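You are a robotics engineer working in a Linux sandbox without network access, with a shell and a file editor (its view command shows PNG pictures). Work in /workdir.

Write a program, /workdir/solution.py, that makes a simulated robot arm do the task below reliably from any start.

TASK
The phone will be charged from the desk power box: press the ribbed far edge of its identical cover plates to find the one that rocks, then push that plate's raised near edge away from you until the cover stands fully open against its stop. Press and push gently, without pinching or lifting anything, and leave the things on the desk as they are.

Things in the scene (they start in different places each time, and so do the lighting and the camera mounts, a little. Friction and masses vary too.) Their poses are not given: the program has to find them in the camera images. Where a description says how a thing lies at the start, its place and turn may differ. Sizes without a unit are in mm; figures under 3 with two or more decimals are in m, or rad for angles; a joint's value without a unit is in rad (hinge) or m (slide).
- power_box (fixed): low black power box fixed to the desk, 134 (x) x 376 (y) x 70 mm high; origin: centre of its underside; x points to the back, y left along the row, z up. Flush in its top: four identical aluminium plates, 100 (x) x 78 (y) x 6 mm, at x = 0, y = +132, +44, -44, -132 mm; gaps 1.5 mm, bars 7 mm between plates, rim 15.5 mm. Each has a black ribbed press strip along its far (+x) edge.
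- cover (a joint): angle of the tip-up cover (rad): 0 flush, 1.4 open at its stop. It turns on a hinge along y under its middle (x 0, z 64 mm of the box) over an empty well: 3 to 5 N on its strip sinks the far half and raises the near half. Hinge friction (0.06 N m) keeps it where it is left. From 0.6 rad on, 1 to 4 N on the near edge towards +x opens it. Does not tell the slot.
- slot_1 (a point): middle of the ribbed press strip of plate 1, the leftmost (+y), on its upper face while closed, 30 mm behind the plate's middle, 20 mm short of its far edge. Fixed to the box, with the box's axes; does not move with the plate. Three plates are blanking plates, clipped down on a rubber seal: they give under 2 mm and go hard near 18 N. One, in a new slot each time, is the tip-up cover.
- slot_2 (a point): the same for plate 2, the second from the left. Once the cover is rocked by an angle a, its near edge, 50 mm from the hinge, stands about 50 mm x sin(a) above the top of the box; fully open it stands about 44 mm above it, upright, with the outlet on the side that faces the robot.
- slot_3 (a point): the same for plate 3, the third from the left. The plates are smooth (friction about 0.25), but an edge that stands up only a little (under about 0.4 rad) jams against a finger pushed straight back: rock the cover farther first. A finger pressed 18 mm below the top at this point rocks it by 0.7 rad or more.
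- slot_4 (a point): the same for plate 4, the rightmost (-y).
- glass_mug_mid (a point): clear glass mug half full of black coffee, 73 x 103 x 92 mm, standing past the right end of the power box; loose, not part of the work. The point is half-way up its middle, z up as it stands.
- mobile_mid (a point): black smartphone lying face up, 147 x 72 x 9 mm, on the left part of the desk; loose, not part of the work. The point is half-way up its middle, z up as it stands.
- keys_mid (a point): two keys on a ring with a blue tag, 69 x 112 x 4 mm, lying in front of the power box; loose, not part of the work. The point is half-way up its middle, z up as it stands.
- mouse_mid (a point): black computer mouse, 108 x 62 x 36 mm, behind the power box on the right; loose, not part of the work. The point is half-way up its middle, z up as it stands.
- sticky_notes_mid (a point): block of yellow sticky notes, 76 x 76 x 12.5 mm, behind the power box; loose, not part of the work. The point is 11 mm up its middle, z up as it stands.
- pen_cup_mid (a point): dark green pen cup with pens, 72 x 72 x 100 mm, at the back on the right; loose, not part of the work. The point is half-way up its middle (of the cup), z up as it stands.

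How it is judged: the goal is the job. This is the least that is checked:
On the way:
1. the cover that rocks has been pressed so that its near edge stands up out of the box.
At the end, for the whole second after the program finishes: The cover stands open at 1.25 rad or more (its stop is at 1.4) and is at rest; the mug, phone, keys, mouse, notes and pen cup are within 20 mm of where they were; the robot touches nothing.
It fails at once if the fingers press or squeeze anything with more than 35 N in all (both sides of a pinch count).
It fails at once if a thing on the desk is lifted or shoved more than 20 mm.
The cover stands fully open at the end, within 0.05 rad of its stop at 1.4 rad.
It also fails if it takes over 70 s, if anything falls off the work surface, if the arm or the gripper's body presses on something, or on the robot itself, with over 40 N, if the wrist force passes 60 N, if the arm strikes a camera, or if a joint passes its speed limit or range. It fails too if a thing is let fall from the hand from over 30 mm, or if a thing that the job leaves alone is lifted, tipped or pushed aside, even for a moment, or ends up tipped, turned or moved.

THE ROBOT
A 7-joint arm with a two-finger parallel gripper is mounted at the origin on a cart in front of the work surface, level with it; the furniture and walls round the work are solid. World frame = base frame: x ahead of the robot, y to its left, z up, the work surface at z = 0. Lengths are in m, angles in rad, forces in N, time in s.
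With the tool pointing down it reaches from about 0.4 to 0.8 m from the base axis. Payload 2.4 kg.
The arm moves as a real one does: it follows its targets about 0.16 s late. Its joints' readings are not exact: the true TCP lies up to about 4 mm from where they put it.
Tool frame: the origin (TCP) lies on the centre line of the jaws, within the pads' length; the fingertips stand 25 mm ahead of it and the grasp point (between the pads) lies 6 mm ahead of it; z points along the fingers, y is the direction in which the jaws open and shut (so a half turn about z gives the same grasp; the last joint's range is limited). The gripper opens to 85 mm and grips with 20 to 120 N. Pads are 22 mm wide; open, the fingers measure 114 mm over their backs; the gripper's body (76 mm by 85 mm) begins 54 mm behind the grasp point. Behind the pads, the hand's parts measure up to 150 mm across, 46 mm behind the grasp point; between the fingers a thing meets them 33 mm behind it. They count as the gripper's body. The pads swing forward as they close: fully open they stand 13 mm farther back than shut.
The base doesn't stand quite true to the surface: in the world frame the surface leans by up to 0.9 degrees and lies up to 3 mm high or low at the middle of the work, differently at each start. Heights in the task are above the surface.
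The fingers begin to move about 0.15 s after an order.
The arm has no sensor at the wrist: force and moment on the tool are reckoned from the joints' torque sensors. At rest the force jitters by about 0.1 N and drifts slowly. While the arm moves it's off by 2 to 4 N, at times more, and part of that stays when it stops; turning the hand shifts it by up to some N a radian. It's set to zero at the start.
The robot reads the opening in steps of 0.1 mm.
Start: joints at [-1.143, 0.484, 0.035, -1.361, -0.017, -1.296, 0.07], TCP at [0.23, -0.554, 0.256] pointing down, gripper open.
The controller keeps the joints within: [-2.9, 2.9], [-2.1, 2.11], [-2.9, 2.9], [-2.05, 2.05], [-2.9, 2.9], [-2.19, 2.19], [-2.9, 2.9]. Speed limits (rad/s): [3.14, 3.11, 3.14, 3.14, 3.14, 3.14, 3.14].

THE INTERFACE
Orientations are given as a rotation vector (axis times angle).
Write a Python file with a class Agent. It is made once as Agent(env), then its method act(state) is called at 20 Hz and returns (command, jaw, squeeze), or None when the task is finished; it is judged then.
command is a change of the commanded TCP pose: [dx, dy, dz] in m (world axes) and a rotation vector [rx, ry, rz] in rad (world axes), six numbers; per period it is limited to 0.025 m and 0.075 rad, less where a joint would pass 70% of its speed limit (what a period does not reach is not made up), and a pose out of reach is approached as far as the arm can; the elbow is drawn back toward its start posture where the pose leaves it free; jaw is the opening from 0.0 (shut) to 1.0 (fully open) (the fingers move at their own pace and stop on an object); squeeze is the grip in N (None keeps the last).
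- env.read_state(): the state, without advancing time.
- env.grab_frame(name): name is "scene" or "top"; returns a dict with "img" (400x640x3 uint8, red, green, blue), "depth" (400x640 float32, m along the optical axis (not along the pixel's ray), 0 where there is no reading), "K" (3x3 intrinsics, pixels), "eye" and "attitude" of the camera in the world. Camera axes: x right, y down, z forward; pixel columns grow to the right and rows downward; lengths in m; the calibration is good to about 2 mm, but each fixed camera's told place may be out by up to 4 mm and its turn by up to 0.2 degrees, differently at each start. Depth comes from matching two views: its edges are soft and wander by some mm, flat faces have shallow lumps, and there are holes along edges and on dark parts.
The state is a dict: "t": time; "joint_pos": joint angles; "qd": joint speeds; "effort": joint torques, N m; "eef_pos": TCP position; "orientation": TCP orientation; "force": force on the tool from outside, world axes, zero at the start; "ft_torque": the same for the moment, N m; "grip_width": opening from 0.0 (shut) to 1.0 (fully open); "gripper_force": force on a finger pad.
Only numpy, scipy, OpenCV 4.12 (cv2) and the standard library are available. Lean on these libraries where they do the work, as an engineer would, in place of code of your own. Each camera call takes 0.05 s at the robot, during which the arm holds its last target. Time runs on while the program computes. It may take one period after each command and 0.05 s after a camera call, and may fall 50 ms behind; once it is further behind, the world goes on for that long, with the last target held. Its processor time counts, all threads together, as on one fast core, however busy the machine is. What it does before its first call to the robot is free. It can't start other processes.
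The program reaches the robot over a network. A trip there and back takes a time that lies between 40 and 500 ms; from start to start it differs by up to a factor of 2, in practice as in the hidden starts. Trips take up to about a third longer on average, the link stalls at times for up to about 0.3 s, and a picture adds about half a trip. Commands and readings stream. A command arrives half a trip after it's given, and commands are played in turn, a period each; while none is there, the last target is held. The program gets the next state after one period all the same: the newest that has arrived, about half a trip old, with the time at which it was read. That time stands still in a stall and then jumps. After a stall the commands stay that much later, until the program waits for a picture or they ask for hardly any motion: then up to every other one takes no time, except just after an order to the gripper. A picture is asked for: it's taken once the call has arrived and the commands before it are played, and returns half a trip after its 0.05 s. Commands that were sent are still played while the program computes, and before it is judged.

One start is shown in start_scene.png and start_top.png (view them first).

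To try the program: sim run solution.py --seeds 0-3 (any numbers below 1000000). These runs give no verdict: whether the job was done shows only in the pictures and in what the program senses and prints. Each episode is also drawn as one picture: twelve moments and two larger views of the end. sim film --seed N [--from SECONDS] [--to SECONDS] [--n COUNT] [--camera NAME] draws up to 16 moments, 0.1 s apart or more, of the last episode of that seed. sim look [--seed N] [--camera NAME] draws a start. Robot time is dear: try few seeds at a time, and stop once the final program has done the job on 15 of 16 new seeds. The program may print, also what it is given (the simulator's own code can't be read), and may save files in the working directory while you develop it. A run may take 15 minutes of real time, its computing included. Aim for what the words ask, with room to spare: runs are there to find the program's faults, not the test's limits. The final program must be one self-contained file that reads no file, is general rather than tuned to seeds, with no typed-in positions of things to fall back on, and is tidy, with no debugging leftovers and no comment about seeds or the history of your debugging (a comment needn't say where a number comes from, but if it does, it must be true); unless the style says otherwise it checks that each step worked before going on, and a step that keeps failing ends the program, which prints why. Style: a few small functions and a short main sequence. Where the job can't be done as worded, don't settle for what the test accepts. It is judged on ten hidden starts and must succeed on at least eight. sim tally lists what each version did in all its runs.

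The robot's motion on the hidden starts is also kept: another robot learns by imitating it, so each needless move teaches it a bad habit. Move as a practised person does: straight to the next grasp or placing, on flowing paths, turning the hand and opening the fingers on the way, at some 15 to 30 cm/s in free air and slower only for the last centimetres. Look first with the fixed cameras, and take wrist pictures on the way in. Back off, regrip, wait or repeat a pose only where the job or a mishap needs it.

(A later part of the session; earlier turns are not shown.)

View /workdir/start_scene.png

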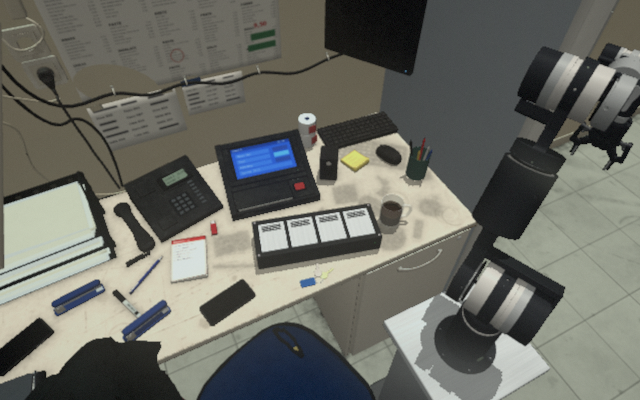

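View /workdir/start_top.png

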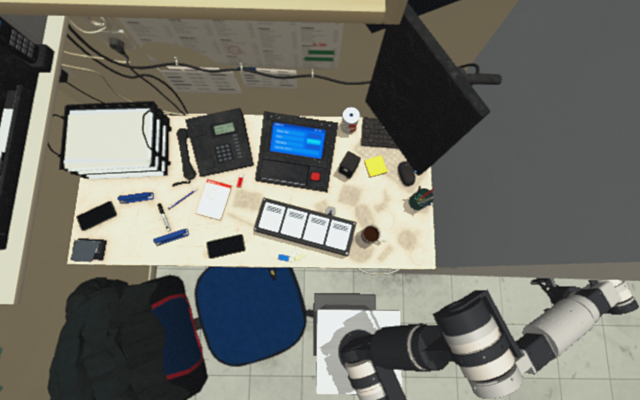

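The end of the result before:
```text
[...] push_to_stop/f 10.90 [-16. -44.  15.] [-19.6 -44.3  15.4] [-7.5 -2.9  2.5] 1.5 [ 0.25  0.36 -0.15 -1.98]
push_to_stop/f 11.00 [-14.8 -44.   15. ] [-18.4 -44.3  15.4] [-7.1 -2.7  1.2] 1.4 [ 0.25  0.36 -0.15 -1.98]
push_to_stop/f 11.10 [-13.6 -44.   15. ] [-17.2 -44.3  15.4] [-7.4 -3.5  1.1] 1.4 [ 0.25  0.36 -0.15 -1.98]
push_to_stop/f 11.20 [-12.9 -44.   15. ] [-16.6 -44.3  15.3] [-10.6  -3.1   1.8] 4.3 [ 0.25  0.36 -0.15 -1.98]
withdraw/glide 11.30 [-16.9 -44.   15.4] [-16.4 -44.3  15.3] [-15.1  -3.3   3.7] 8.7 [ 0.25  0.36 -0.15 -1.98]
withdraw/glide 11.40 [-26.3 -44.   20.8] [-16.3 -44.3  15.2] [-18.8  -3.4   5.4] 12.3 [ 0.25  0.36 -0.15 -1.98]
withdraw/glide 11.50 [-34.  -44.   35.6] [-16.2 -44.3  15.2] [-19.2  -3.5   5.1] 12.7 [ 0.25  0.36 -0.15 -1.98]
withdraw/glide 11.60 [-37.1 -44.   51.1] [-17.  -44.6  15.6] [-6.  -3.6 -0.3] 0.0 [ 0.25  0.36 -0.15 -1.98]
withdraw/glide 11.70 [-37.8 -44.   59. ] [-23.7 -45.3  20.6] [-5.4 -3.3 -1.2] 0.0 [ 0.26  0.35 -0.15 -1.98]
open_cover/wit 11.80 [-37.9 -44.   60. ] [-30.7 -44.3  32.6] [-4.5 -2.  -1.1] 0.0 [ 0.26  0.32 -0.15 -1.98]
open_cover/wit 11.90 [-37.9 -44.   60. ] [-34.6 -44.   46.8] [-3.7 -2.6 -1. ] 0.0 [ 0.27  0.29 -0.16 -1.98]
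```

```bash
cd /workdir; sed -n '14,42p;140,330p' solution.py; awk 'length>115' solution.py; sim run solution.py --seeds 100-107
```

```text

# The power box (m)
BOX_SIZE = np.array([0.134, 0.376])
BOX_HEIGHT = 0.070
PLATE_HALF = np.array([0.050, 0.039])
PLATE_Y = {4: -0.132, 3: -0.044, 2: 0.044, 1: 0.132}
STRIP_X = 0.030
SEAL_STIFFNESS = 9000.0     # N/m, under a blanking plate

# The robot
PERIOD = 0.05
TIP_LENGTH = 0.025          # TCP to fingertips
FINGER_HALF = 0.011
WRIST_LENGTH = 0.28         # wrist to TCP
INNER_REACH = 0.45          # nearer to the base than this, an upright hand folds the elbow fully
MAX_LEAN = 0.2
SPEED, CREEP, ACCELERATION = 0.28, 0.001, 0.8
SQUEEZE = 20.0
WRIST_FORCE_ERROR = 6.0

# The job
PRESS_X = STRIP_X - 0.0015  # keeps the finger well off the far rim
PRESS_DEPTH, LEAST_DEPTH = 0.022, 0.014
PUSH_HEIGHT = 0.015
STOP_X = -PLATE_HALF[0] * np.cos(1.4) - FINGER_HALF
TOUCH_FORCE, BLANK_FORCE, STOP_FORCE, JAM_FORCE = 0.5, 8.0, 6.0, 14.0
DOWN, BACK = np.array([0.0, 0.0, -1.0]), np.array([1.0, 0.0, 0.0])


    knots = np.r_[[0.0] * degree, np.linspace(0, 1, len(controls) - degree + 1), [1.0] * degree]
    curve, u = BSpline(knots, controls, degree), np.linspace(0, 1, 300)
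    poses, tangent, bend = curve(u), curve(u, 1)[:, :3], curve(u, 2)[:, :3]
    steps = np.linalg.norm(np.diff(poses[:, :3], axis=0), axis=1)
    curvature = np.linalg.norm(np.cross(tangent, bend), axis=1) / np.linalg.norm(tangent, axis=1) ** 3
    squared = ACCELERATION / np.maximum(curvature, ACCELERATION / SPEED ** 2)
    squared[[0, -1]] = 0.0, end_speed ** 2
    gain = 2 * ACCELERATION * np.r_[0.0, np.cumsum(steps)]
    squared = np.minimum.accumulate(squared - gain) + gain
    squared = np.minimum.accumulate((squared + gain)[::-1])[::-1] - gain
    speed = np.sqrt(np.maximum(squared, 0.0))
    times = np.r_[0.0, np.cumsum(2 * steps / (speed[1:] + speed[:-1]))]
    ticks = np.linspace(0.0, times[-1], int(times[-1] / PERIOD) + 2)[1:]
    return make_interp_spline(times, poses, k=1)(ticks)


class Finger:
    """Keeps the commanded pose and the newest state, and moves the fingertips in the box frame."""

    def __init__(self, state, top, axes):
        self.state, self.axes = state, axes
        self.origin = top + [0.0, 0.0, TIP_LENGTH]
        self.tcp, self.turn = state["eef_pos"], Rotation.from_rotvec(state["orientation"])
        self.target = self.local(self.tcp)
        self.yaw, self.box_yaw = self.turn.as_euler("ZYX")[0], axes.as_euler("ZYX")[0]

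    def local(self, tcp):
        return self.axes.apply(tcp - self.origin, inverse=True)

    def position(self):
        return self.local(self.state["eef_pos"])

    def correct(self, offset):
        """Move the box frame by what a touch has shown; the hand stays where it is."""
        self.origin = self.origin + self.axes.apply(offset)
        self.target = self.local(self.tcp)

    def pad_force(self):
        return 2 * self.state["gripper_force"]

    def command(self, target):
        """The command that moves the target there; near the base the wrist leans outward."""
        tcp = self.origin + self.axes.apply(target)
        lean = np.clip((INNER_REACH - np.linalg.norm(tcp)) / WRIST_LENGTH, 0.0, MAX_LEAN)
        turn = Rotation.from_euler("ZYX", [self.yaw, lean, np.pi])
        change = np.r_[tcp - self.tcp, (turn * self.turn.inv()).as_rotvec()]
        self.target, self.tcp, self.turn = target, tcp, turn
        return change, 0.0, SQUEEZE

    def glide(self, *controls, end_speed=0.0):
        """Move through free air on one curve, turning the hand square to the box on the way."""
        points = np.vstack([self.target, *controls])
        yaws = np.interp(range(len(points)), [0, len(points) - 2], [self.yaw, self.box_yaw])
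        for pose in timed_curve(np.c_[points, yaws], end_speed):
            self.yaw = pose[3]
            yield self.command(pose[:3])

    def feel(self, direction, goal, force, speed, lead, clear=-np.inf, end=np.inf):
        """Advance until the force is met (True) or the fingertips pass the goal (False).

        `goal`, `clear` (the way is free up to there) and `end` (of the target's travel) are
        distances along the direction. Past `clear` the target only creeps once it is `lead`
        ahead of where the fingertips were last seen, so late readings cannot make it press hard.
        """
        axis = self.axes.apply(direction)
        deadline, unloaded = self.state["t"] + 8.0, None
        while self.state["t"] < deadline:
            limit, least = clear + lead, 0.0
            # A reading from off this line still belongs to the move before.
            if np.linalg.norm(np.cross(self.position() - self.target, direction)) < 0.005:
                wrist = self.state["force"] @ axis
                unloaded = wrist if unloaded is None else unloaded
                load = max(self.pad_force(), unloaded - wrist - WRIST_FORCE_ERROR)
                reached = self.position() @ direction
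                if load > force or reached > goal:
                    return load > force
                limit, least = max(limit, reached + lead - load / SEAL_STIFFNESS), CREEP * PERIOD
            step = np.clip(min(limit, end) - self.target @ direction, least, speed * PERIOD)
            yield self.command(self.target + step * direction)
        raise Failure("the arm does not follow its commands")


# ---------------------------------------------------------------- the job

def come_round_partition(finger, corner, y):
    """Fold the arm, swing past the partition's end and come down just above a strip."""
    radius, bearing = np.hypot(*corner) - 0.155, np.arctan2(corner[1], corner[0])
    arc = [(0.16, -0.50, 0.33), (0.02, -0.44, 0.40), (0.0, 0.0, 0.41), (0.05, 0.42, 0.39)]
    route = [finger.local(np.array([(radius + out) * np.cos(bearing + turn),
                                    (radius + out) * np.sin(bearing + turn), z])) for out, turn, z in arc]
    yield from finger.glide(*route, [PRESS_X - 0.015, y, 0.13], [PRESS_X, y, 0.05], [PRESS_X, y, 0.007],
                            end_speed=0.01)


def plate_rocks(finger, clear_height):
    """Press the strip below lightly; True if it sinks. The touch sets the height of the box's top."""
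    if not (yield from finger.feel(DOWN, 0.012, TOUCH_FORCE, 0.010, 0.003, clear=-clear_height)):
        raise Failure("no plate was felt where the cameras showed one")
    finger.correct([0.0, 0.0, finger.position()[2] + finger.pad_force() / SEAL_STIFFNESS])
    return not (yield from finger.feel(DOWN, 0.002, BLANK_FORCE, 0.010, 0.003))


def hop(finger, y):
    """Lift off one strip and come down just above another."""
    yield from finger.glide([*finger.target[:2], 0.022], [PRESS_X, y, 0.022], [PRESS_X, y, 0.001],
                            end_speed=0.01)


def find_cover(finger, corner):
    """Try the plates in turn, nearest first; ends with the finger on the one that rocks."""
    slots, arrived = list(PLATE_Y), False
    # If all four feel hard, the finger was on the far rim, or else too near the hinge.
    for shift in (0.0, -0.012, 0.022):
        finger.correct(shift * BACK)
        for slot in slots:
            if arrived:
                yield from hop(finger, PLATE_Y[slot])
            else:
                yield from come_round_partition(finger, corner, PLATE_Y[slot])
            if (yield from plate_rocks(finger, 0.0 if arrived else 0.005)):
                return slot
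            arrived = True
        slots.reverse()
    yield from finger.glide([*finger.target[:2], 0.030])
    raise Failure("none of the plates rocks")


def rock_cover(finger, depth):
    """Sink the far half until the near edge stands high enough to be pushed."""
    yield from finger.feel(DOWN, depth - 0.002, JAM_FORCE, 0.04, 0.012, end=depth)
    if finger.position()[2] > -LEAST_DEPTH:
        yield from finger.glide([*finger.target[:2], 0.030])
        raise Failure("the cover stuck before its near edge stood up")


def push_to_stop(finger):
    """Loop over the raised edge and push it back; True if it went as far as the stop and met it."""
    x, y, _ = finger.target
    yield from finger.glide([x, y, 0.025], [0.012, y, 0.064], [-0.052, y, 0.064], [-0.078, y, 0.036],
                            [-0.075, y, PUSH_HEIGHT], [-0.064, y, PUSH_HEIGHT], end_speed=0.04)
    yield from finger.feel(BACK, STOP_X - 0.016, JAM_FORCE, 0.04, 0.008, clear=-0.058)
    met = yield from finger.feel(BACK, STOP_X + 0.016, STOP_FORCE, 0.012, 0.004, clear=STOP_X - 0.008)
    return met and finger.position()[0] > STOP_X - 0.012


def withdraw(finger):
    """Back away from the edge and rise above it; ends once the hand is seen to be free."""
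    x, y, z = finger.target
    yield from finger.glide([x - 0.022, y, z], [x - 0.025, y, 0.060])
    deadline = finger.state["t"] + 2.0
    while finger.pad_force() > TOUCH_FORCE or finger.position()[2] < 0.050:
        if finger.state["t"] > deadline:
            raise Failure("the hand did not come clear of the cover")
        yield finger.command(finger.target)


def open_cover(finger, corner):
    slot = yield from find_cover(finger, corner)
    x, y, _ = finger.target
    for attempt in range(3):
        if attempt > 0:
            yield from finger.glide([x, y, 0.070], [x, y, 0.050], [x, y, 0.002], end_speed=0.04)
        yield from rock_cover(finger, PRESS_DEPTH + 0.002 * attempt)
        opened = yield from push_to_stop(finger)
        yield from withdraw(finger)
        if opened:
            print(f"The cover in slot {slot} stands open against its stop.")
            return
    raise Failure("the cover could not be pushed to its stop")


class Agent:
    def __init__(self, env):
        self.env, self.finger, self.job = env, None, None

    def act(self, state):
        try:
            if self.job is None:
                top, axes, corner = survey(self.env)
                self.finger = Finger(state, top, axes)
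                self.job = open_cover(self.finger, corner)
            self.finger.state = state
            return next(self.job, None)
        except Failure as reason:
            print(f"Stopped: {reason}.")
            return None
seed 100: ran (14.32 s, 0.06 s of it while the program computed)
  peaks (forces smoothed over 0.04 s; joint_speed as a share of its limit): {'wrist_N': 13.36, 'joint_speed': 0.2}
  printed:
    The cover in slot 3 stands open against its stop.
seed 101: ran (15.42 s, 0.07 s of it while the program computed)
  peaks (forces smoothed over 0.04 s; joint_speed as a share of its limit): {'wrist_N': 12.82, 'joint_speed': 0.2}
  printed:
    The cover in slot 3 stands open against its stop.
seed 102: ran (13.34 s, 0.06 s of it while the program computed)
  peaks (forces smoothed over 0.04 s; joint_speed as a share of its limit): {'wrist_N': 14.0, 'joint_speed': 0.2}
  printed:
    The cover in slot 4 stands open against its stop.
seed 103: ran (14.0 s)
  peaks (forces smoothed over 0.04 s; joint_speed as a share of its limit): {'wrist_N': 12.23, 'joint_speed': 0.2}
  printed:
    The cover in slot 4 stands open against its stop.
seed 104: ran (16.89 s, 0.05 s of it while the program computed)
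  peaks (forces smoothed over 0.04 s; joint_speed as a share of its limit): {'wrist_N': 14.8, 'joint_speed': 0.2}
  printed:
    The cover in slot 1 stands open against its stop.
seed 105: ran (16.76 s, 0.07 s of it while the program computed)
  peaks (forces smoothed over 0.04 s; joint_speed as a share of its limit): {'wrist_N': 13.93, 'joint_speed': 0.21}
  printed:
    The cover in slot 1 stands open against its stop.
seed 106: ran (14.31 s)
  peaks (forces smoothed over 0.04 s; joint_speed as a share of its limit): {'wrist_N': 12.37, 'joint_speed': 0.2}
  printed:
    The cover in slot 4 stands open against its stop.
seed 107: ran (14.01 s, 0.05 s of it while the program computed)
  peaks (forces smoothed over 0.04 s; joint_speed as a share of its limit): {'wrist_N': 13.38, 'joint_speed': 0.2}
  printed:
    The cover in slot 3 stands open against its stop.
seed 100 drawn, picture: /workdir/pics/film_27_100.png
seed 101 drawn, picture: /workdir/pics/film_27_101.png
seed 102 drawn, picture: /workdir/pics/film_27_102.png
seed 103 drawn, picture: /workdir/pics/film_27_103.png
seed 104 drawn, picture: /workdir/pics/film_27_104.png
seed 105 drawn, picture: /workdir/pics/film_27_105.png
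seed 106 drawn, picture: /workdir/pics/film_27_106.png
seed 107 drawn, picture: /workdir/pics/film_27_107.png
8 run
```

```bash
cd /workdir; sim run solution.py --seeds 108-115; python - <<'E'
import cv2,glob,numpy as np
T=[]
for s in range(100,116):
    im=cv2.imread(sorted(glob.glob(f'pics/film_*_{s}.png'))[-1])
    a=cv2.resize(im[60:170,90:250],(240,165),interpolation=cv2.INTER_CUBIC)
    b=cv2.resize(im[795:1015,780:1100],(480,330),interpolation=cv2.INTER_CUBIC)
    b=(255*(b/255.)**.75).astype('u1'); cv2.putText(b,str(s),(5,20),0,.7,(0,255,255),2); T.append(b)
cv2.imwrite('o.png',np.vstack([np.hstack(T[i:i+4]) for i in range(0,16,4)]))
# desk before (first moment) against after (last moment)
D=[]
for s in range(100,116):
    im=cv2.imread(sorted(glob.glob(f'pics/film_*_{s}.png'))[-1]); D.append(np.clip(cv2.absdiff(im[:225,:300],im[450:675,900:1200]).astype(int)*3,0,255).astype('u1'))
cv2.imwrite('o2.png',cv2.resize(np.vstack([np.hstack(D[i:i+4]) for i in range(0,16,4)]),None,fx=1.5,fy=1.5))
E
sim tally
```

View /workdir/o.png

View /workdir/o2.png

```text
seed 108: ran (16.38 s, 0.05 s of it while the program computed)
  peaks (forces smoothed over 0.04 s; joint_speed as a share of its limit): {'wrist_N': 13.24, 'joint_speed': 0.2}
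  printed:
    The cover in slot 2 stands open against its stop.
seed 109: ran (14.24 s)
  peaks (forces smoothed over 0.04 s; joint_speed as a share of its limit): {'wrist_N': 13.7, 'joint_speed': 0.2}
  printed:
    The cover in slot 3 stands open against its stop.
seed 110: ran (13.86 s, 0.06 s of it while the program computed)
  peaks (forces smoothed over 0.04 s; joint_speed as a share of its limit): {'wrist_N': 13.4, 'joint_speed': 0.2}
  printed:
    The cover in slot 3 stands open against its stop.
seed 111: ran (16.17 s)
  peaks (forces smoothed over 0.04 s; joint_speed as a share of its limit): {'wrist_N': 13.73, 'joint_speed': 0.2}
  printed:
    The cover in slot 2 stands open against its stop.
seed 112: ran (15.39 s)
  peaks (forces smoothed over 0.04 s; joint_speed as a share of its limit): {'wrist_N': 13.7, 'joint_speed': 0.2}
  printed:
    The cover in slot 2 stands open against its stop.
seed 113: ran (12.92 s)
  peaks (forces smoothed over 0.04 s; joint_speed as a share of its limit): {'wrist_N': 12.09, 'joint_speed': 0.2}
  printed:
    The cover in slot 4 stands open against its stop.
seed 114: ran (12.51 s, 0.07 s of it while the program computed)
  peaks (forces smoothed over 0.04 s; joint_speed as a share of its limit): {'wrist_N': 12.11, 'joint_speed': 0.2}
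  printed:
    The cover in slot 4 stands open against its stop.
seed 115: ran (18.02 s, 0.06 s of it while the program computed)
  peaks (forces smoothed over 0.04 s; joint_speed as a share of its limit): {'wrist_N': 13.73, 'joint_speed': 0.2}
  printed:
    The cover in slot 1 stands open against its stop.
seed 108 drawn, picture: /workdir/pics/film_35_108.png
seed 109 drawn, picture: /workdir/pics/film_35_109.png
seed 110 drawn, picture: /workdir/pics/film_35_110.png
seed 111 drawn, picture: /workdir/pics/film_35_111.png
seed 112 drawn, picture: /workdir/pics/film_35_112.png
seed 113 drawn, picture: /workdir/pics/film_35_113.png
seed 114 drawn, picture: /workdir/pics/film_35_114.png
seed 115 drawn, picture: /workdir/pics/film_35_115.png
8 run
version 1, grab.py: 6 runs, on seeds 0-5; peak wrist force 0 N, highest fall 0 mm, largest shift of a thing to be left alone 0 mm
version 2, exp1.py: 1 runs, on seeds 0; peak wrist force 22 N, highest fall 0 mm, largest shift of a thing to be left alone 0 mm
version 3, dbg.py: 3 runs, on seeds 0-2; peak wrist force 14 N, highest fall 0 mm, largest shift of a thing to be left alone 0 mm
version 4, dbg.py: 3 runs, on seeds 3-5; peak wrist force 15 N, highest fall 0 mm, largest shift of a thing to be left alone 0 mm
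version 5, inj.py: 1 runs, on seeds 5; peak wrist force 54 N, highest fall 0 mm, largest shift of a thing to be left alone 0 mm
version 6, inj.py: 1 runs, on seeds 4; peak wrist force 15 N, highest fall 0 mm, largest shift of a thing to be left alone 0 mm
version 7, inj.py: 1 runs, on seeds 5; peak wrist force 14 N, highest fall 0 mm, largest shift of a thing to be left alone 0 mm
version 8, inj.py: 1 runs, on seeds 3; peak wrist force 45 N, highest fall 0 mm, largest shift of a thing to be left alone 0 mm
version 9, inj.py: 1 runs, on seeds 3; peak wrist force 16 N, highest fall 0 mm, largest shift of a thing to be left alone 0 mm
version 10, dbg.py: 1 runs, on seeds 0; peak wrist force 14 N, highest fall 0 mm, largest shift of a thing to be left alone 0 mm
version 11, solution.py as it stands: 16 runs, on seeds 100-115; peak wrist force 15 N, highest fall 0 mm, largest shift of a thing to be left alone 0 mm
```

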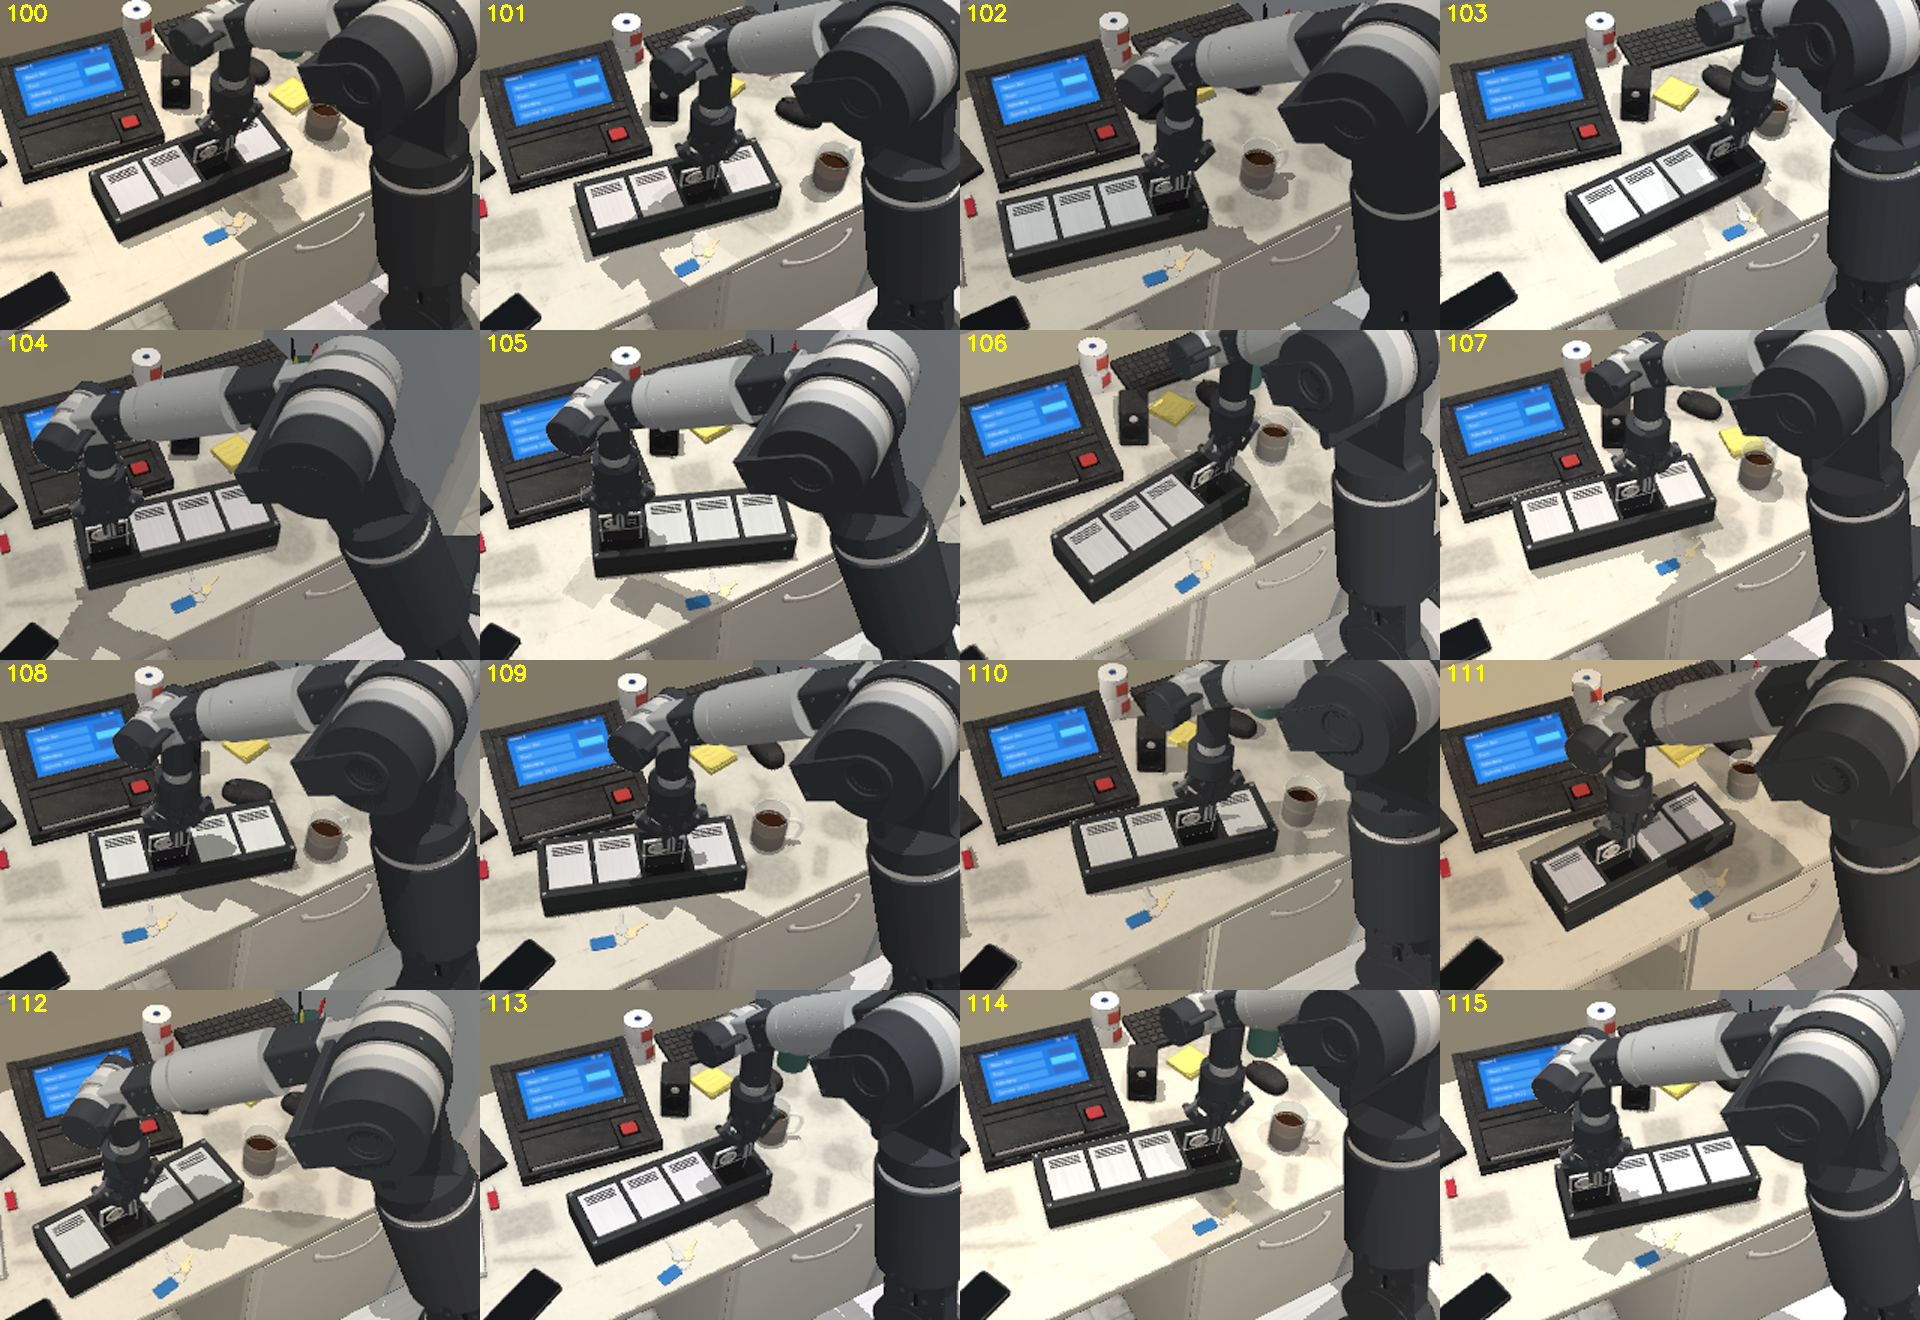

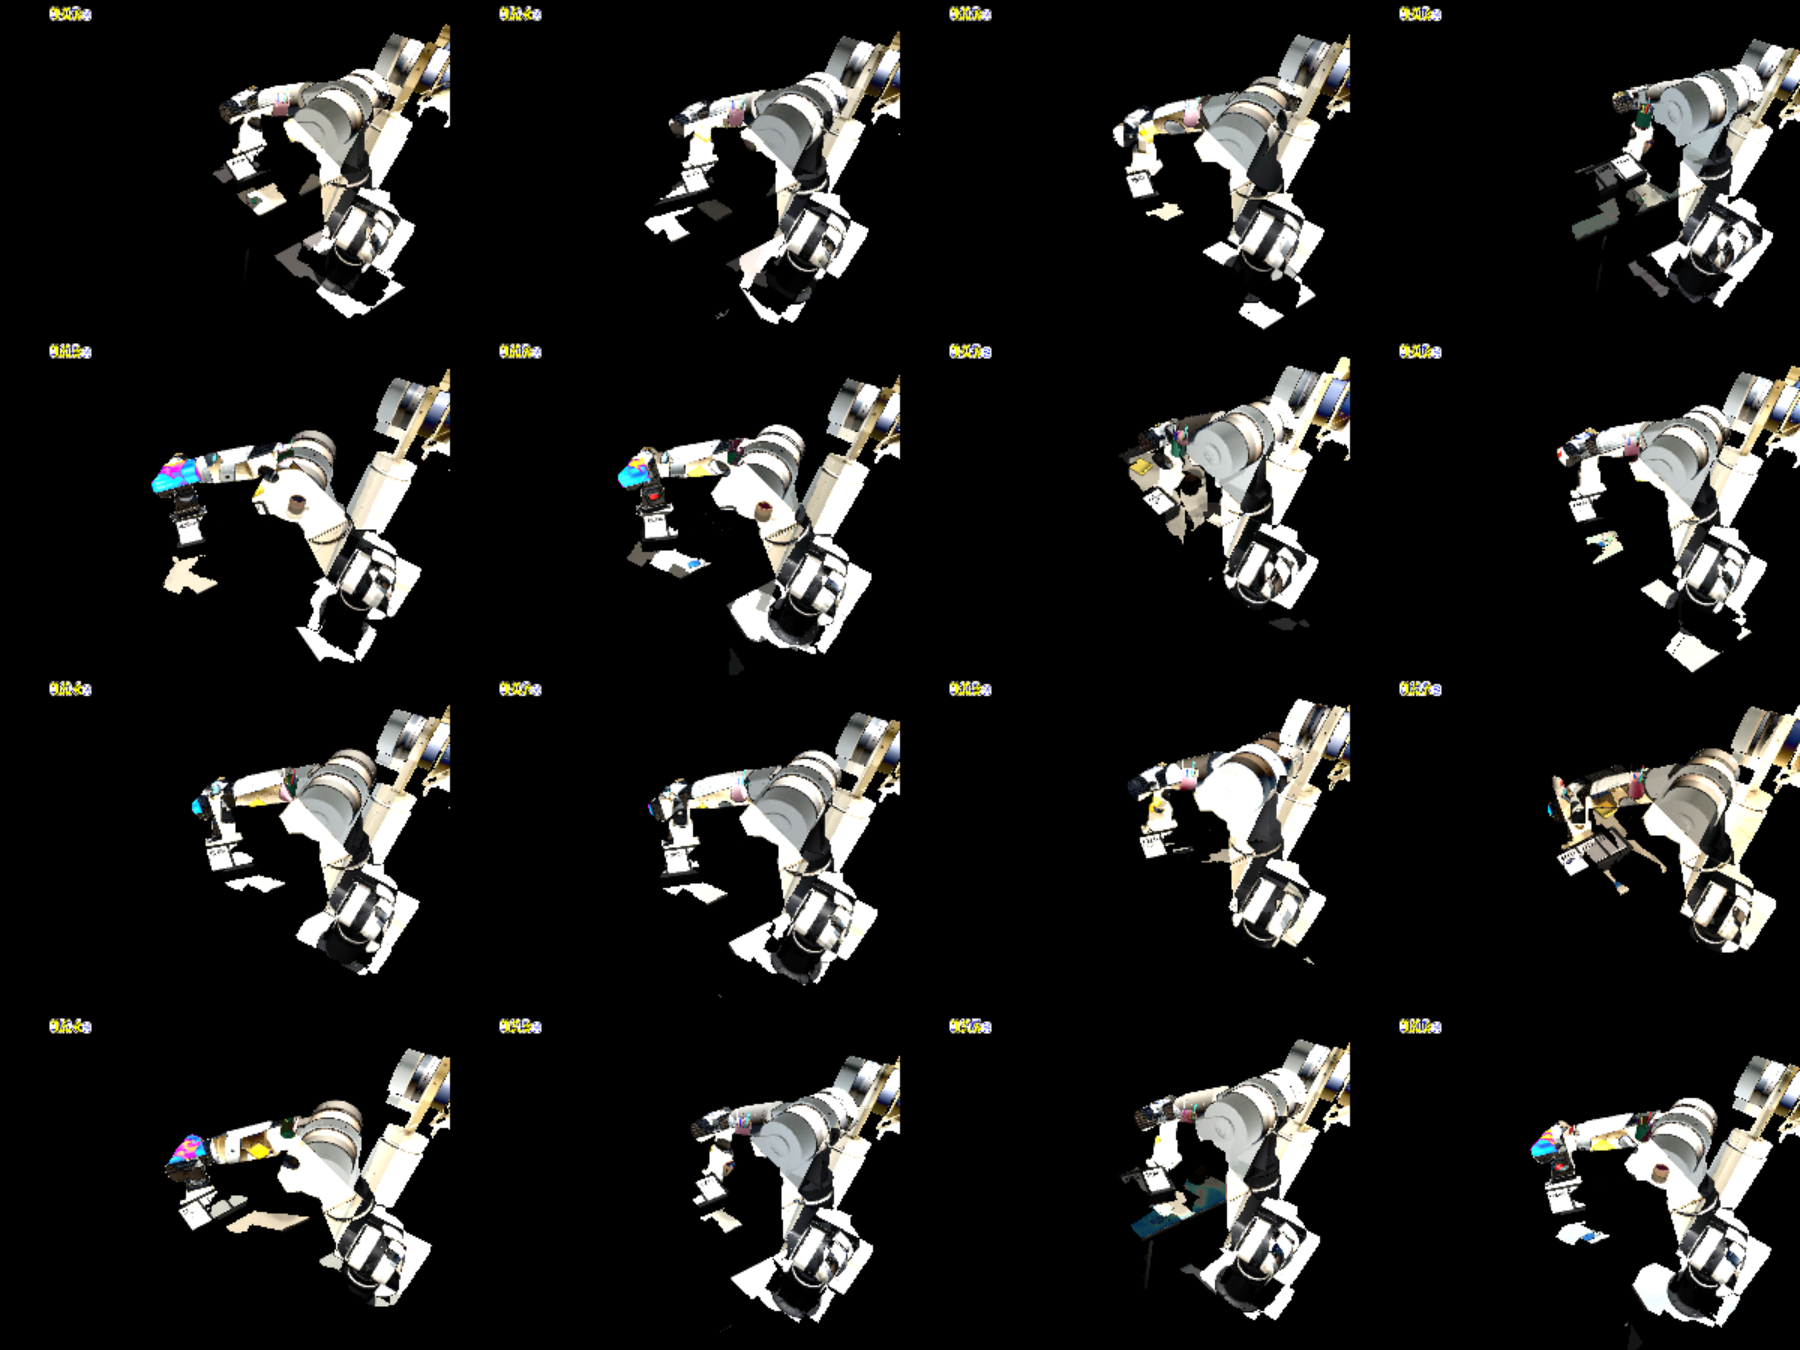

